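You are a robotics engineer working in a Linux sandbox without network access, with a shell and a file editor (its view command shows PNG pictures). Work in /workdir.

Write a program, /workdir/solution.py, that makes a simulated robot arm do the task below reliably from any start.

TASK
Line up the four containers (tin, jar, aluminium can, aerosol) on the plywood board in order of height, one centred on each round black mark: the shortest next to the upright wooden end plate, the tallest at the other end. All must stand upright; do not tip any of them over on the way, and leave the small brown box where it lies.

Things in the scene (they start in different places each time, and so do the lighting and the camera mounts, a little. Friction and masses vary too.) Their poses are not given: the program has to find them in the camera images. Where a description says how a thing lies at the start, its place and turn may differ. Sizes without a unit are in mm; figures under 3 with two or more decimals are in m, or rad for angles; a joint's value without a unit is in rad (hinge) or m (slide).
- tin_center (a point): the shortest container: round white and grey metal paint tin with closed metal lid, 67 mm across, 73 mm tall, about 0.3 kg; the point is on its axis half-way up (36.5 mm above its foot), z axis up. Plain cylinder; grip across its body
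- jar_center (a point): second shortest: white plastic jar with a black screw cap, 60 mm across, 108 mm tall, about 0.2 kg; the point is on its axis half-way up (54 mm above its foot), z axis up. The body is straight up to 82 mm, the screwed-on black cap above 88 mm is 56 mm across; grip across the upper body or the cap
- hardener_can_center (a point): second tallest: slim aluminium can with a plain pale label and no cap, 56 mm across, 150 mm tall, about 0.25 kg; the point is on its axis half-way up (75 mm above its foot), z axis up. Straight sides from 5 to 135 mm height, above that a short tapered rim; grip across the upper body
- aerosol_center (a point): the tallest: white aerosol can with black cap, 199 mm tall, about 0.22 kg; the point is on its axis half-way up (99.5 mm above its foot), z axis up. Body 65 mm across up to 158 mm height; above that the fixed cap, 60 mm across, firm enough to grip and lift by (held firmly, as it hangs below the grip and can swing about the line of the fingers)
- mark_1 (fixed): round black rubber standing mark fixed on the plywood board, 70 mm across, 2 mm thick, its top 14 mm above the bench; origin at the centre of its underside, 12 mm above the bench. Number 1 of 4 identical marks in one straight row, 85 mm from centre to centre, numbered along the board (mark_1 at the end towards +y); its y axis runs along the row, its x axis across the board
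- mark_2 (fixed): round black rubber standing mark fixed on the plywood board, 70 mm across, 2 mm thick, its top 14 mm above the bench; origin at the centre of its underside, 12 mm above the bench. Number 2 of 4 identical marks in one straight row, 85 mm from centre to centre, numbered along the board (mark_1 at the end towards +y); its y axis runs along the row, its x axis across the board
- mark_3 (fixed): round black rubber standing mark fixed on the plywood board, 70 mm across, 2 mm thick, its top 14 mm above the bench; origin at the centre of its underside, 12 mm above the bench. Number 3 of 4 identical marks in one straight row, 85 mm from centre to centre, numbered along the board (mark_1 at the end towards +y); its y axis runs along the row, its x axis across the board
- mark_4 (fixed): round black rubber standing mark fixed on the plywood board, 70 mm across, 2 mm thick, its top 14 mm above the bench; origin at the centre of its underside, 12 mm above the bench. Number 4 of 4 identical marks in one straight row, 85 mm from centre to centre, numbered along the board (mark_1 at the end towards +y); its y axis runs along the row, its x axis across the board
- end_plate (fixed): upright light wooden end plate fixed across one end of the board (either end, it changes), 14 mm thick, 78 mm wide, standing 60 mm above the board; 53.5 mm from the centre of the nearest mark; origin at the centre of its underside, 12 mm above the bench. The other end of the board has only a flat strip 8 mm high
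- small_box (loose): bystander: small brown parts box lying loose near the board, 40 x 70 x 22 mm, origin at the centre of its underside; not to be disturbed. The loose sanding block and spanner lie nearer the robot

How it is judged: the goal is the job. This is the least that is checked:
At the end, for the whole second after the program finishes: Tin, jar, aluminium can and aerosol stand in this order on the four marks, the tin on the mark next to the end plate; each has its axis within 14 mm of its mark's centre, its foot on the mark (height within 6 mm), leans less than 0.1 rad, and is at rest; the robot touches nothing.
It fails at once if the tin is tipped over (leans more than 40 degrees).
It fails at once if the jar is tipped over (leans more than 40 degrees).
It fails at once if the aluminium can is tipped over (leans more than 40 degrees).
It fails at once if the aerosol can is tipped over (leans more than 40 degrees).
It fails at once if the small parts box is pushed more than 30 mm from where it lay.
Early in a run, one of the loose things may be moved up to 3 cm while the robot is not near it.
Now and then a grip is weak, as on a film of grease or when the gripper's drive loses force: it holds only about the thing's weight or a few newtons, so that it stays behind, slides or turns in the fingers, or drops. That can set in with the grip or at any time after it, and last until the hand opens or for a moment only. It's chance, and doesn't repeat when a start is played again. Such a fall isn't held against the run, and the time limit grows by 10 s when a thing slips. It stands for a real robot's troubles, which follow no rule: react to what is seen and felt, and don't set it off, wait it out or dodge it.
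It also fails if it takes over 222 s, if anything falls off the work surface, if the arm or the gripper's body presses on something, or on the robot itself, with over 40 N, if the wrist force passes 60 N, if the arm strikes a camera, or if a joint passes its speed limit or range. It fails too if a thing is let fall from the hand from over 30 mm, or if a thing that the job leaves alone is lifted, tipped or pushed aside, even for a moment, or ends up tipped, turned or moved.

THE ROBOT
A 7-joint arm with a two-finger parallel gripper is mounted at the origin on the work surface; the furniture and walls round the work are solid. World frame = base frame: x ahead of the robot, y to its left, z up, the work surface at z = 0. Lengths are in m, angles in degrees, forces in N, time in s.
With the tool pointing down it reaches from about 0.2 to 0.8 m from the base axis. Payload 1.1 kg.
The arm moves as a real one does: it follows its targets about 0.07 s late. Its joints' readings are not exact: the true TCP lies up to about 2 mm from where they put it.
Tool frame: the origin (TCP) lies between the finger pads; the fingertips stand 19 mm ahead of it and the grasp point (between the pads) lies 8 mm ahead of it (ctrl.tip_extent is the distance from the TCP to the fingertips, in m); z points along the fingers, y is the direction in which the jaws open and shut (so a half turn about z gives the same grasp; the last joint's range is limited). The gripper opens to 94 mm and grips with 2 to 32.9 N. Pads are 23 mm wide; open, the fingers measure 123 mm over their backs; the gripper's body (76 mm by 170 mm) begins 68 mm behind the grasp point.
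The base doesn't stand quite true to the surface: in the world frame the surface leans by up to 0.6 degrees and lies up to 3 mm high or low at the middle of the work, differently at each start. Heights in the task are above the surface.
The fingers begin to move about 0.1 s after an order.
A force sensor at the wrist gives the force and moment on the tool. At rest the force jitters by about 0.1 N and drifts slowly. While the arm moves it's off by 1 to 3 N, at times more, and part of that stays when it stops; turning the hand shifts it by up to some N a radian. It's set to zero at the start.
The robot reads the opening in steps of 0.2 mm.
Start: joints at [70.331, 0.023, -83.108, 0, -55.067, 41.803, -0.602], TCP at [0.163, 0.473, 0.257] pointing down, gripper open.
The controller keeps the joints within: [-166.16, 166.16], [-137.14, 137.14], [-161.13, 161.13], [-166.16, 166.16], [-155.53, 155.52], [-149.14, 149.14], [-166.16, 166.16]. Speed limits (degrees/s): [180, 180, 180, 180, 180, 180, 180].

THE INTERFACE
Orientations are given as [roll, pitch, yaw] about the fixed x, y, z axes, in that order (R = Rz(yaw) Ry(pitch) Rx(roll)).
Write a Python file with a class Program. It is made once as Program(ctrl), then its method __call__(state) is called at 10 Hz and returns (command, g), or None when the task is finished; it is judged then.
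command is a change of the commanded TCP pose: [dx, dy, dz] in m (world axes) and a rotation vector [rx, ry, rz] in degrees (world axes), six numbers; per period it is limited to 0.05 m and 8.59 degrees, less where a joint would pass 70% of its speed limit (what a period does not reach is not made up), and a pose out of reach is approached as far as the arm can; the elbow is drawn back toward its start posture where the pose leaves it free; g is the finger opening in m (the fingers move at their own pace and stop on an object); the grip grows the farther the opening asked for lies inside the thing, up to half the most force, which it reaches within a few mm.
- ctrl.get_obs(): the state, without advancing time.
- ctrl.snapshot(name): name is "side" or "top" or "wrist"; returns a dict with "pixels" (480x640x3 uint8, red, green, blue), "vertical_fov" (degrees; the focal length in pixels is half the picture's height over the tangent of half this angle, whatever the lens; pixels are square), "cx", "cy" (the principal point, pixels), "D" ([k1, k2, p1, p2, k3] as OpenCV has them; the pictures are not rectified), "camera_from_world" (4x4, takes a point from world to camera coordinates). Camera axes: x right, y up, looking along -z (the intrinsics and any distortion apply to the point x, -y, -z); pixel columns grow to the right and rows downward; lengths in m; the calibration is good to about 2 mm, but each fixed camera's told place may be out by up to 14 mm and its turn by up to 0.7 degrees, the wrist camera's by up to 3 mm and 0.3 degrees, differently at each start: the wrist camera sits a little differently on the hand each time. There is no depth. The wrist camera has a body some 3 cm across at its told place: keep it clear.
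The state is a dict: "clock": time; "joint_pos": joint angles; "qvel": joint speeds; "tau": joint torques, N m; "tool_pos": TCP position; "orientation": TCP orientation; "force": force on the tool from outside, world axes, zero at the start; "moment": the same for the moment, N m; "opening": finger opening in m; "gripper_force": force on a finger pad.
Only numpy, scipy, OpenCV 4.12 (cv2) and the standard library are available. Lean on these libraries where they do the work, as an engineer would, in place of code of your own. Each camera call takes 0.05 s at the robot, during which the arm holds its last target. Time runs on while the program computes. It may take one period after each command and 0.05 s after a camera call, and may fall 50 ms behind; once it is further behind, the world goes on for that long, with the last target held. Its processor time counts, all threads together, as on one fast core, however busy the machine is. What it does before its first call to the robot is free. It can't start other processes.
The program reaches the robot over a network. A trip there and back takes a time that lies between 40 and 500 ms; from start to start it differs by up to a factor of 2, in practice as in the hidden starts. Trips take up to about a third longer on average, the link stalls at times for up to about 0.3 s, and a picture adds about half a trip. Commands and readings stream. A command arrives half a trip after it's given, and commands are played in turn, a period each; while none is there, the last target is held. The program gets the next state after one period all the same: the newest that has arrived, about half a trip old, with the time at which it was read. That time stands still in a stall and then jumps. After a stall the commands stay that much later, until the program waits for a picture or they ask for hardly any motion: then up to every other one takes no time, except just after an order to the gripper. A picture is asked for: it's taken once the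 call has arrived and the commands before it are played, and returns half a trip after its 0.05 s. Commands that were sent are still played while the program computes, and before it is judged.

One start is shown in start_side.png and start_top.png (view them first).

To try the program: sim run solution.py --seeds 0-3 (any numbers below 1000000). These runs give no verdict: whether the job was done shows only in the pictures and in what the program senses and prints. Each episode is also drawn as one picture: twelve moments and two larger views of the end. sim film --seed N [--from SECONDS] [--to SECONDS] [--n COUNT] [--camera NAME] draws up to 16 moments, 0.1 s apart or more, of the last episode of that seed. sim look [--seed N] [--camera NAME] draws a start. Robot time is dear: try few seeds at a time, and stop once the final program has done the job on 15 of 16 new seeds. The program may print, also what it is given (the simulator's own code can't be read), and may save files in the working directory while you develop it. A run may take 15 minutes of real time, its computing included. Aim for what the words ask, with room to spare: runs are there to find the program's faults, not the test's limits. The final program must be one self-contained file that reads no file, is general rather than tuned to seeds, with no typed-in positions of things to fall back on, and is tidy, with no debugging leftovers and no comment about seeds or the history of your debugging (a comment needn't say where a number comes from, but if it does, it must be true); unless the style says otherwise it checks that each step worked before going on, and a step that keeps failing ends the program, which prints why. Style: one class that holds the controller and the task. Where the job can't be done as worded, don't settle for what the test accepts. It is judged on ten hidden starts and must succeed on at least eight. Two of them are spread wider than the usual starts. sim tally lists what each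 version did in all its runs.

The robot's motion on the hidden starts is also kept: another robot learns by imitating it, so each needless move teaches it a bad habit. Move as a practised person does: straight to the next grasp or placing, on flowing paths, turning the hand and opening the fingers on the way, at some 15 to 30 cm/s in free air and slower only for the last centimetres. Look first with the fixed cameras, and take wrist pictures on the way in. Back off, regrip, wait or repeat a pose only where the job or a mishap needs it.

```bash
cd /workdir; ls -la; sim --help; nproc; python3 -V
```

View /workdir/start_side.png

View /workdir/start_top.png

```text
total 728
drwxr-xr-x  3 agent agent   4096 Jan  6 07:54 .
drwxr-xr-x 23 root  root    4096 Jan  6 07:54 ..
drwxr-xr-x  2 agent agent   4096 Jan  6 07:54 pics
-rw-r--r--  1 agent agent 350148 Jan  1  1970 start_side.png
-rw-r--r--  1 agent agent 378904 Jan  1  1970 start_top.png
usage: sim [-h] {run,look,film,tally} ...

positional arguments:
  {run,look,film,tally}

options:
  -h, --help            show this help message and exit
4
Python 3.13.15
```

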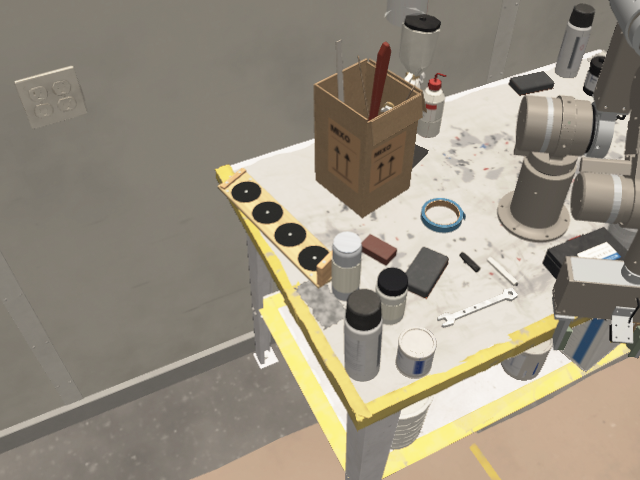

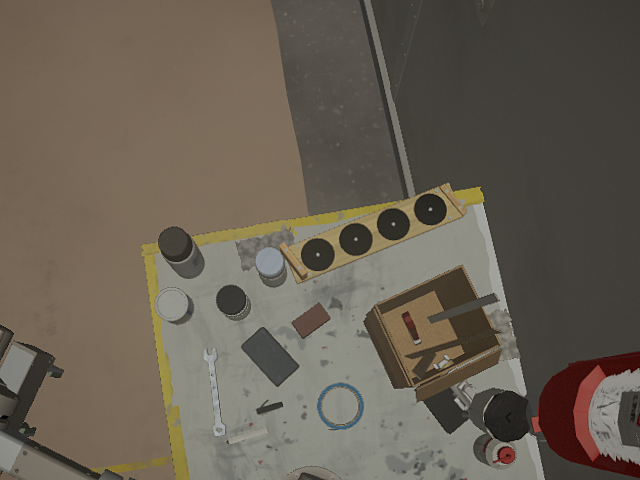

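```bash
cd /workdir; sim run --help; sim look --help; sim film --help; sim tally; ls pics; python3 -c "import cv2,scipy,numpy;print(cv2.__version__,scipy.__version__,numpy.__version__)"; pip list 2>/dev/null; for s in 1 2; do sim look --seed $s; done
```

```text
usage: sim run [-h] [--seeds SEEDS] [--film] program

positional arguments:
  program

options:
  -h, --help     show this help message and exit
  --seeds SEEDS
  --film
usage: sim look [-h] [--seed SEED] [--camera CAMERA]

options:
  -h, --help       show this help message and exit
  --seed SEED
  --camera CAMERA
usage: sim film [-h] [--seed SEED] [--from START] [--to STOP] [--n N]
                [--camera CAMERA]

options:
  -h, --help       show this help message and exit
  --seed SEED
  --from START
  --to STOP
  --n N
  --camera CAMERA
no runs yet
4.12.0 1.16.1 2.3.5
picture: /workdir/pics/look_1.png
picture: /workdir/pics/look_2.png
```

View /workdir/pics/look_1.png

```bash
cd /workdir; mkdir -p data dev; cat > dev/grab.py <<'E'
import numpy as np, pickle, time, os, glob
class Program:
    def __init__(s, ctrl):
        s.c=ctrl
    def __call__(s, st):
        d={'st':st}
        for n in ('top','side','wrist'):
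            d[n]=s.c.snapshot(n)
        d['st2']=s.c.get_obs()
        print(st, d['st2']['clock'], s.c.tip_extent, [a for a in dir(s.c) if a[0]!='_'])
        for n in ('top','side','wrist'):
            print(n,{k:v for k,v in d[n].items() if k!='pixels'})
        pickle.dump(d,open('/workdir/data/g_%d.pkl'%time.time_ns(),'wb'))
        return None
E
time sim run dev/grab.py --seeds 0-1; ls data
```

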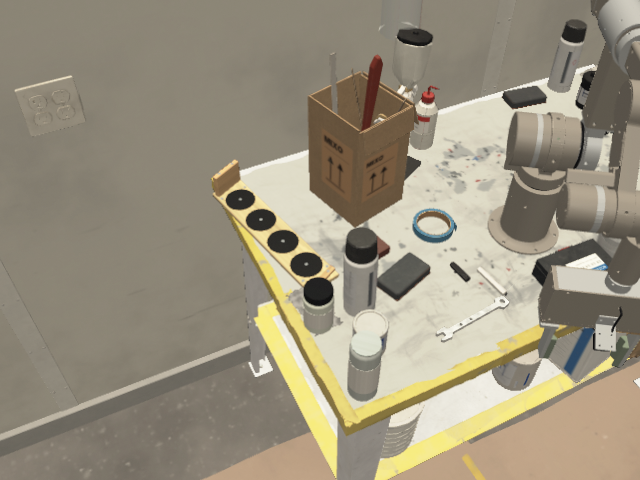

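```text
seed 0: ran (2.04 s)
  peaks (forces smoothed over 0.04 s; joint_speed as a share of its limit): {'wrist_N': 0.02, 'joint_speed': 0.0}
  printed:
    {'clock': 0.0, 'joint_pos': array([ 7.03299372e+01,  5.59171144e-02, -8.31647372e+01,  5.46670722e-03,
           -5.50796426e+01,  4.18011555e+01, -6.00297713e-01]), 'qvel': array([-0.12896409, -0.04995602, -0.07759153, -0.01312178,  0.02388749,
            0.21052667,  0.03062136]), 'tau': array([-2.98869698e-02, -2.04926315e+01,  2.05611300e+01, -4.39230232e-01,
            1.33706809e+00,  4.95139264e-03,  7.97998955e-03]), 'tool_pos': array([0.16317076, 0.47220343, 0.25668818]), 'orientation': array([ 1.79993509e+02, -1.01389869e-01, -1.09069109e+02]), 'force': array([0., 0., 0.]), 'moment': array([-0.00253442, -0.00163936, -0.00381217]), 'gripper_force': 0.0, 'opening': 0.09405} 0.675 0.019 ['PlanningError', 'get_obs', 'snapshot', 'tip_extent']
    top {'vertical_fov': 38.36713488471465, 'cx': 313.2873180373781, 'cy': 241.83129863399566, 'D': array([-0.16351114,  0.        ,  0.        ,  0.        ,  0.        ]), 'camera_from_world': array([[-0.01036802, -0.9999328 , -0.00518688,  0.04444768],
           [ 0.98041562, -0.01118558,  0.19662172, -0.51343076],
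           [-0.19666652, -0.00304672,  0.9804657 , -1.30461592],
           [ 0.        ,  0.        ,  0.        ,  1.        ]])}
    side {'vertical_fov': 40.252720016336625, 'cx': 313.97897374751614, 'cy': 236.11805018951685, 'D': array([-0.07538887,  0.        ,  0.        ,  0.        ,  0.        ]), 'camera_from_world': array([[-9.86251325e-01,  1.65250560e-01, -7.59229444e-04,
             4.71018056e-01],
           [-1.20379728e-01, -7.15289718e-01,  6.88381682e-01,
             9.15422435e-03],
           [ 1.13212389e-01,  6.79008742e-01,  7.25348250e-01,
            -1.44766572e+00],
           [ 0.00000000e+00,  0.00000000e+00,  0.00000000e+00,
             1.00000000e+00]])}
    wrist {'vertical_fov': 62.28094499378803, 'cx': 327.3083484514301, 'cy': 242.7535434940778, 'D': array([0.01990019, 0.        , 0.        , 0.        , 0.        ]), 'camera_from_world': array([[ 9.45561826e-01, -3.25442520e-01,  5.67156001e-06,
            -3.82159907e-03],
           [ 3.13051677e-01,  9.09555903e-01, -2.73325276e-01,
            -4.44832062e-01],
           [ 8.89465081e-02,  2.58447723e-01,  9.61921667e-01,
            -5.32184416e-01],
           [ 0.00000000e+00,  0.00000000e+00,  0.00000000e+00,
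             1.00000000e+00]])}
seed 1: ran (2.33 s)
  peaks (forces smoothed over 0.04 s; joint_speed as a share of its limit): {'wrist_N': 0.02, 'joint_speed': 0.0}
  printed:
    {'clock': 0.0, 'joint_pos': array([ 7.03310576e+01,  5.63682678e-02, -8.31658411e+01,  4.82506843e-03,
           -5.50794728e+01,  4.18036979e+01, -6.01965837e-01]), 'qvel': array([-0.11082069, -0.00101623,  0.11088264,  0.14526103,  0.05255296,
            0.06598215,  0.03203875]), 'tau': array([-1.39526387e-01, -1.55857646e+01,  2.05694038e+01, -4.46324807e-01,
            1.36924101e+00, -4.86051430e-03,  7.88032041e-03]), 'tool_pos': array([0.16315964, 0.47218876, 0.25667495]), 'orientation': array([ 1.79994102e+02, -1.05323882e-01, -1.09066397e+02]), 'force': array([0., 0., 0.]), 'moment': array([ 0.00376188, -0.00860702,  0.00254647]), 'gripper_force': 0.0, 'opening': 0.09405} 0.9333 0.019 ['PlanningError', 'get_obs', 'snapshot', 'tip_extent']
    top {'vertical_fov': 38.36713488471465, 'cx': 313.2873180373781, 'cy': 241.83129863399566, 'D': array([-0.16351114,  0.        ,  0.        ,  0.        ,  0.        ]), 'camera_from_world': array([[-1.87543362e-02, -9.99823494e-01, -1.12071480e-03,
             4.16702685e-02],
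           [ 9.86063126e-01, -1.86815327e-02,  1.65319422e-01,
            -4.70363585e-01],
           [-1.65311179e-01,  1.99536049e-03,  9.86239440e-01,
            -1.30881450e+00],
           [ 0.00000000e+00,  0.00000000e+00,  0.00000000e+00,
             1.00000000e+00]])}
    side {'vertical_fov': 40.252720016336625, 'cx': 313.97897374751614, 'cy': 236.11805018951685, 'D': array([-0.07538887,  0.        ,  0.        ,  0.        ,  0.        ]), 'camera_from_world': array([[-0.98289542,  0.18409   ,  0.00523992,  0.46940203],
           [-0.12971493, -0.71221195,  0.68987548,  0.01151822],
           [ 0.13073111,  0.67739576,  0.72390909, -1.47688779],
           [ 0.        ,  0.        ,  0.        ,  1.        ]])}
    wrist {'vertical_fov': 62.28094499378803, 'cx': 327.3083484514301, 'cy': 242.7535434940778, 'D': array([0.01990019, 0.        , 0.        , 0.        , 0.        ]), 'camera_from_world': array([[ 9.45563496e-01, -3.25437667e-01,  1.94769292e-06,
            -3.81979622e-03],
           [ 3.13046023e-01,  9.09557774e-01, -2.73325525e-01,
            -4.44829263e-01],
           [ 8.89486495e-02,  2.58447249e-01,  9.61921596e-01,
            -5.32187391e-01],
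           [ 0.00000000e+00,  0.00000000e+00,  0.00000000e+00,
             1.00000000e+00]])}
2 run
g_1799222162686008109.pkl
g_1799222163087520196.pkl

real	0m3.096s
user	0m0.018s
sys	0m0.007s
```

```bash
cd /workdir; sed -i '/print(/d;/for n in (.top.,.side.,.wrist.):$/{x;s/^/x/;/xx/{x;d};x}' dev/grab.py; cat dev/grab.py; for s in $(seq 2 19); do sim run dev/grab.py --seeds $s >/dev/null; done; i=0; for f in $(ls data/g_*.pkl); do mv $f data/s$i.pkl; i=$((i+1)); done; ls data pics
cat > dev/mont.py <<'E'
import pickle,cv2,numpy as np
D=[pickle.load(open(f'data/s{i}.pkl','rb')) for i in range(20)]
for n,sl in (('top',np.s_[150:480,100:540]),('side',np.s_[100:430,160:600])):
    ims=[np.ascontiguousarray(d[n]['pixels'][sl]) for d in D]
    for i,m in enumerate(ims): cv2.putText(m,str(i),(5,20),0,.7,(255,0,0),2)
    cv2.imwrite(f'pics/m_{n}.png',np.vstack([np.hstack(ims[i:i+4]) for i in range(0,20,4)])[...,::-1])
cv2.imwrite('pics/w.png',D[0]['wrist']['pixels'][...,::-1])
E
python3 dev/mont.py
```

View /workdir/pics/m_top.png

View /workdir/pics/m_side.png

View /workdir/pics/w.png

```text
import numpy as np, pickle, time, os, glob
class Program:
    def __init__(s, ctrl):
        s.c=ctrl
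    def __call__(s, st):
        d={'st':st}
        for n in ('top','side','wrist'):
            d[n]=s.c.snapshot(n)
        d['st2']=s.c.get_obs()
        pickle.dump(d,open('/workdir/data/g_%d.pkl'%time.time_ns(),'wb'))
        return None
data:
s0.pkl
s1.pkl
s10.pkl
s11.pkl
s12.pkl
s13.pkl
s14.pkl
s15.pkl
s16.pkl
s17.pkl
s18.pkl
s19.pkl
s2.pkl
s3.pkl
s4.pkl
s5.pkl
s6.pkl
s7.pkl
s8.pkl
s9.pkl

pics:
look_1.png
look_2.png
```

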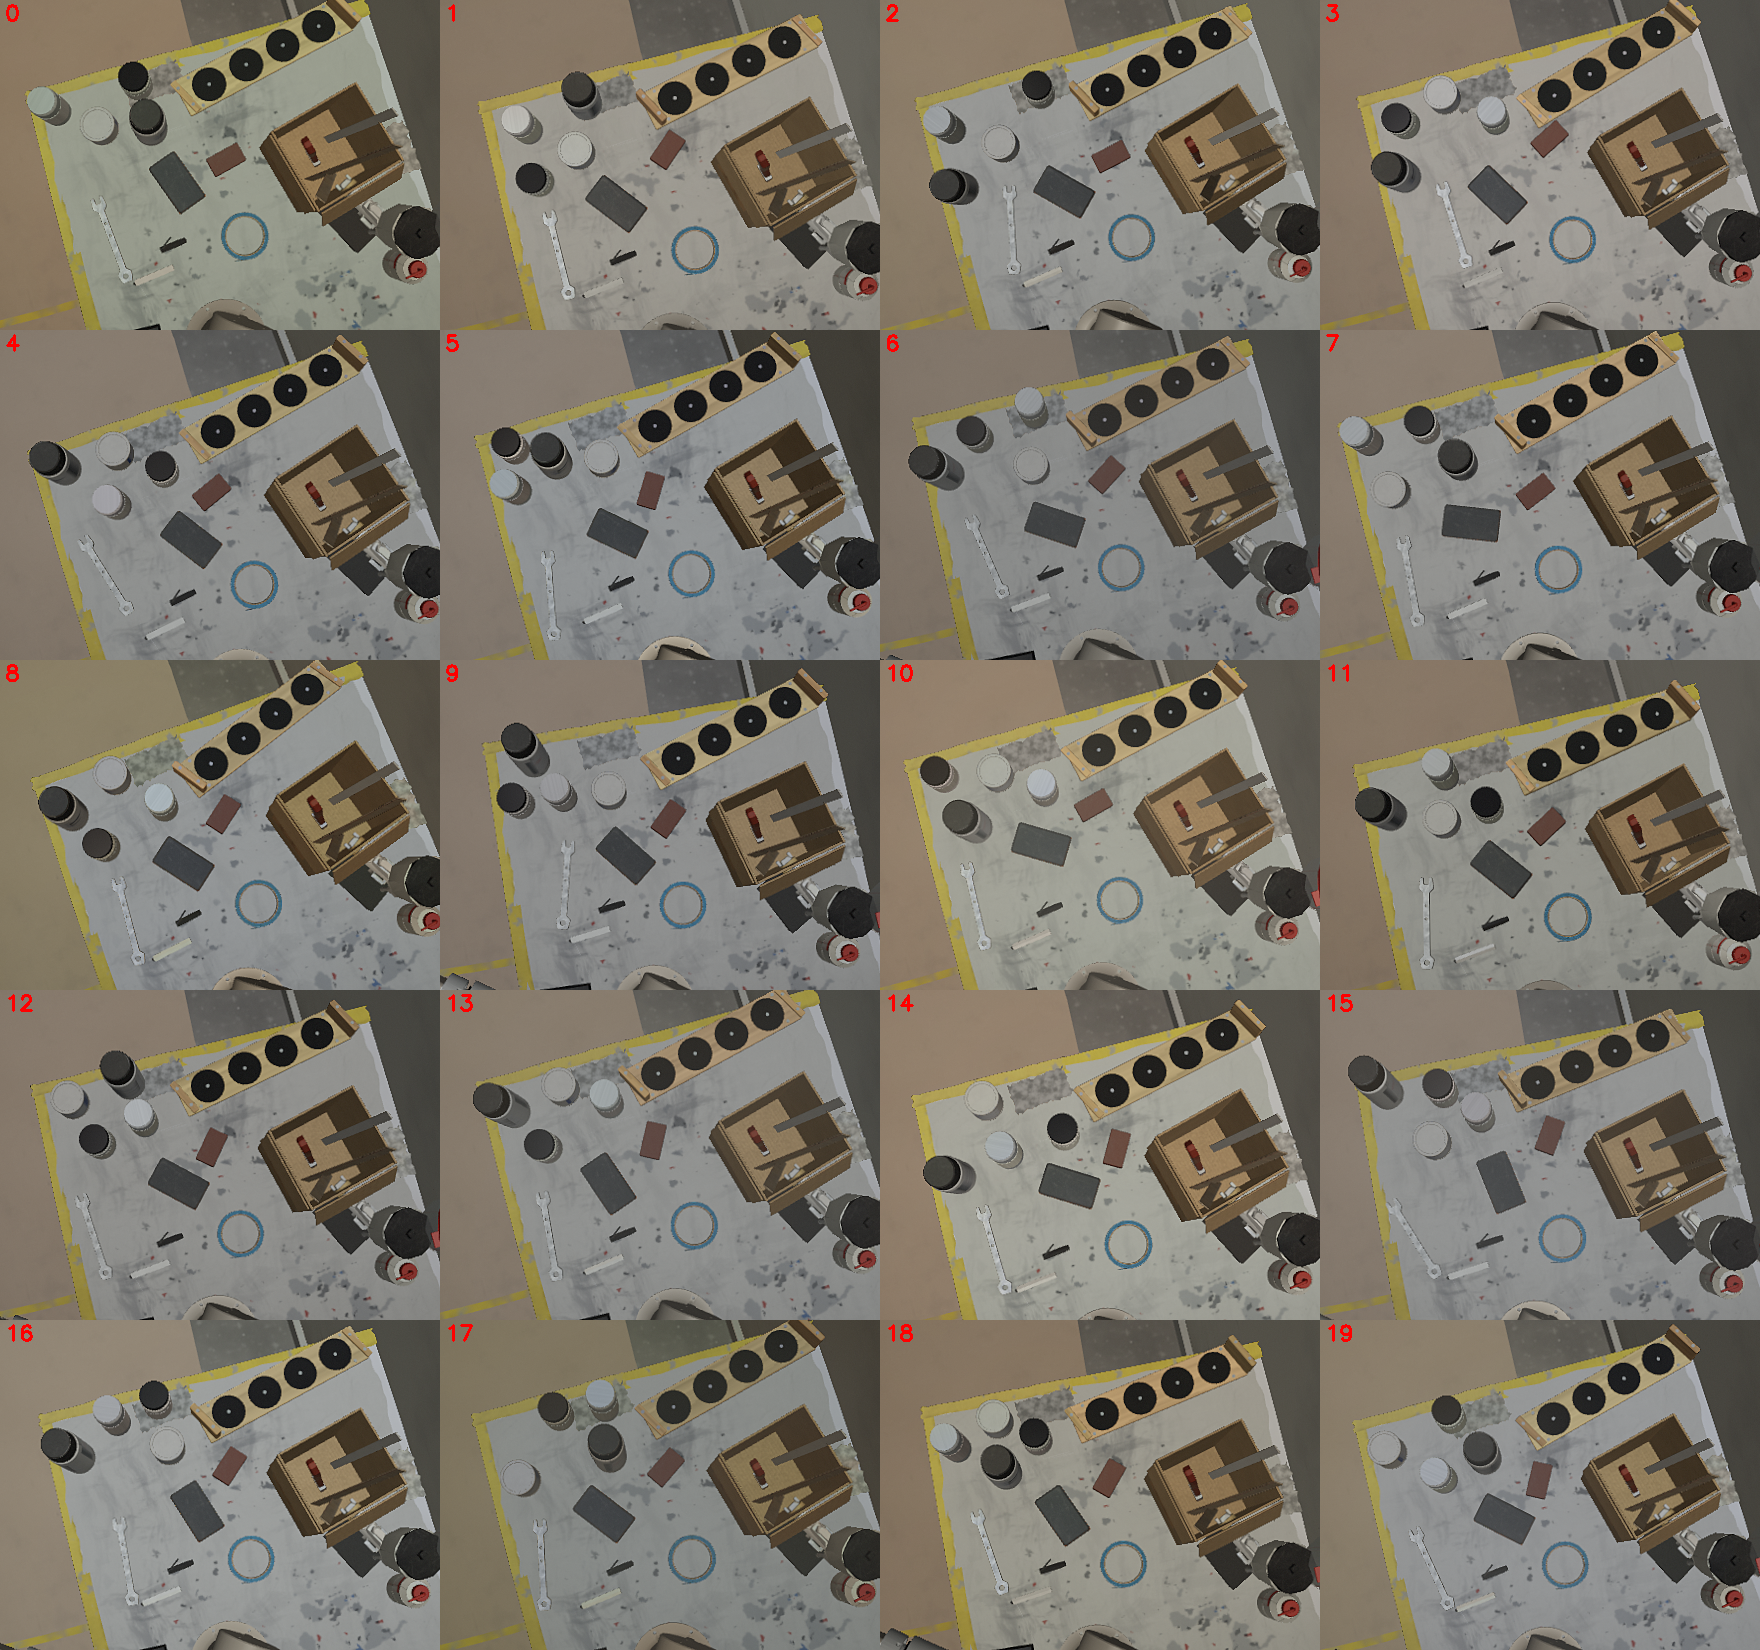

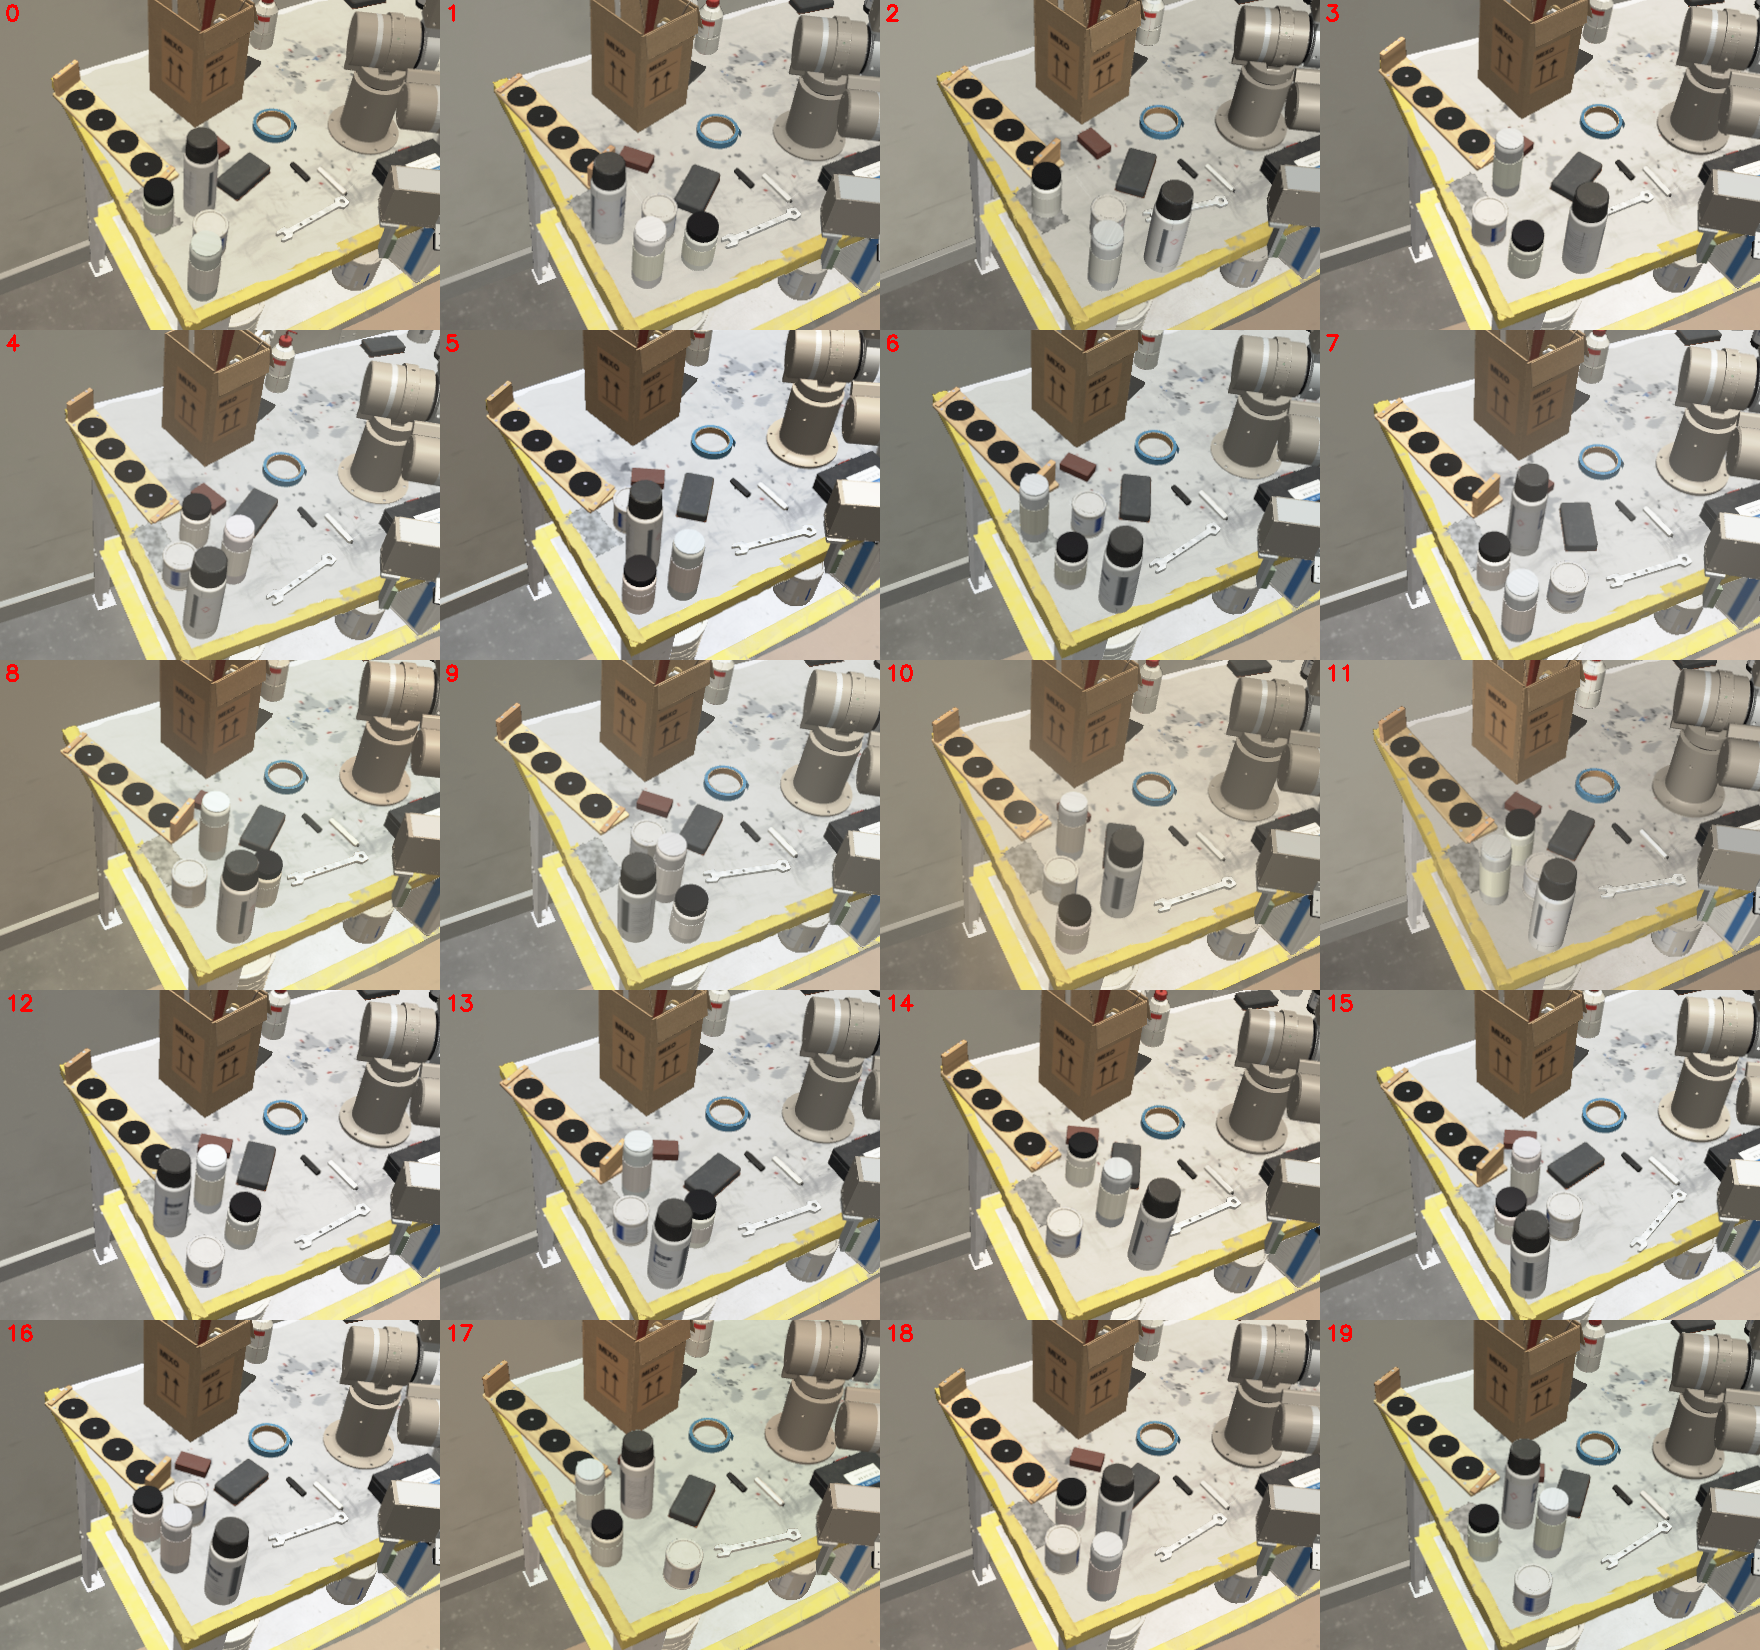

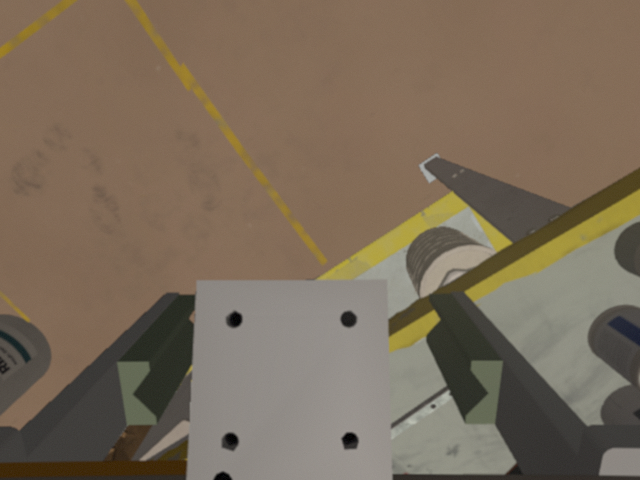

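```bash
cd /workdir; mv data/s0.pkl data/t; mv data/s1.pkl data/s0.pkl; mv data/t data/s1.pkl; cat > dev/geo.py <<'E'
import pickle,cv2,numpy as np
from scipy.spatial.transform import Rotation as R
np.set_printoptions(precision=4,suppress=True)
D=[pickle.load(open(f'data/s{i}.pkl','rb')) for i in range(20)]
for d in D[:6]:
    st=d['st2'];Rt=R.from_euler('xyz',st['orientation'],degrees=True).as_matrix()
    W=np.linalg.inv(d['wrist']['camera_from_world'])
    print(Rt.T@(W[:3,3]-st['tool_pos']),(Rt.T@W[:3,:3]).ravel(), st['clock'])
    print(np.linalg.inv(d['top']['camera_from_world'])[:3,3],np.linalg.inv(d['side']['camera_from_world'])[:3,3])
print(Rt)
print([round(d['st2']['clock'],2) for d in D])
def K(s):
    f=240/np.tan(np.radians(s['vertical_fov']/2));return np.array([[f,0,s['cx']],[0,f,s['cy']],[0,0,1]])
def proj(s,P):
    T=np.diag([1,-1,-1,1])@s['camera_from_world']
    return cv2.projectPoints(P.reshape(-1,3),cv2.Rodrigues(T[:3,:3])[0],T[:3,3],K(s),s['D'])[0].reshape(P.shape[:-1]+(2,))
X,Y=np.meshgrid(np.arange(.8,-.1,-.001),np.arange(.5,-.6,-.001),indexing='ij')
uv=proj(D[4]['top'],np.stack([X,Y,0*X],-1)).astype('f4')
im=cv2.remap(D[4]['top']['pixels'],uv[...,0],uv[...,1],1)
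for i in range(0,1100,100):
    cv2.line(im,(i,0),(i,900),(0,0,255));cv2.line(im,(0,i),(1100,i),(0,0,255))
    cv2.putText(im,'%.1f'%(.5-i/1000),(i,12),0,.5,(255,0,0));cv2.putText(im,'%.1f'%(.8-i/1000),(0,i),0,.5,(255,0,0))
cv2.imwrite('pics/o.png',im[...,::-1])
a=[cv2.resize(D[i]['top']['pixels'][220:380,110:330],None,fx=4,fy=4,interpolation=cv2.INTER_CUBIC) for i in (9,15)]
b=[cv2.resize(D[i]['side']['pixels'][230:430,260:480],None,fx=4,fy=4,interpolation=cv2.INTER_CUBIC) for i in (9,11)]
cv2.imwrite('pics/z.png',np.vstack([np.hstack(a),np.hstack(b)])[...,::-1])
E
python3 dev/geo.py
```

View /workdir/pics/o.png

View /workdir/pics/z.png

```text
[-0.0735 -0.0031 -0.1338] [-0.0013 -0.9624 -0.2716 -1.      0.0012  0.0005 -0.0001  0.2716 -0.9624] 0.675
[0.2473 0.0347 1.3803] [0.6295 0.9117 1.0441]
[-0.0735 -0.0031 -0.1338] [-0.0013 -0.9624 -0.2716 -1.      0.0012  0.0005 -0.0001  0.2716 -0.9624] 0.9333
[0.2482 0.0355 1.3686] [0.6559 0.9222 1.0587]
[-0.0735 -0.0031 -0.1338] [-0.0013 -0.9624 -0.2715 -1.      0.0012  0.0005 -0.0001  0.2715 -0.9624] 1.1167
[0.2277 0.0136 1.4034] [0.6526 0.9142 1.0631]
[-0.0735 -0.0031 -0.1338] [-0.0013 -0.9624 -0.2716 -1.      0.0012  0.0005 -0.0001  0.2716 -0.9624] 1.0167
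[0.2307 0.0194 1.3928] [0.6183 0.9196 1.0568]
[-0.0735 -0.0031 -0.1338] [-0.0013 -0.9624 -0.2716 -1.      0.0012  0.0005 -0.0001  0.2716 -0.9624] 0.9417
[0.2484 0.0352 1.3641] [0.643  0.922  1.0626]
[-0.0735 -0.0031 -0.1338] [-0.0013 -0.9624 -0.2716 -1.      0.0012  0.0005 -0.0001  0.2716 -0.9624] 0.725
[0.2166 0.0189 1.3927] [0.6549 0.9024 1.0567]
[[-0.3267 -0.9451 -0.0007]
 [-0.9451  0.3267 -0.0017]
 [ 0.0018  0.0001 -1.    ]]
[0.68, 0.93, 1.12, 1.02, 0.94, 0.72, 0.76, 1.12, 1.03, 0.87, 0.68, 0.97, 0.85, 0.72, 0.98, 0.88, 0.67, 0.68, 1.05, 0.97]
```

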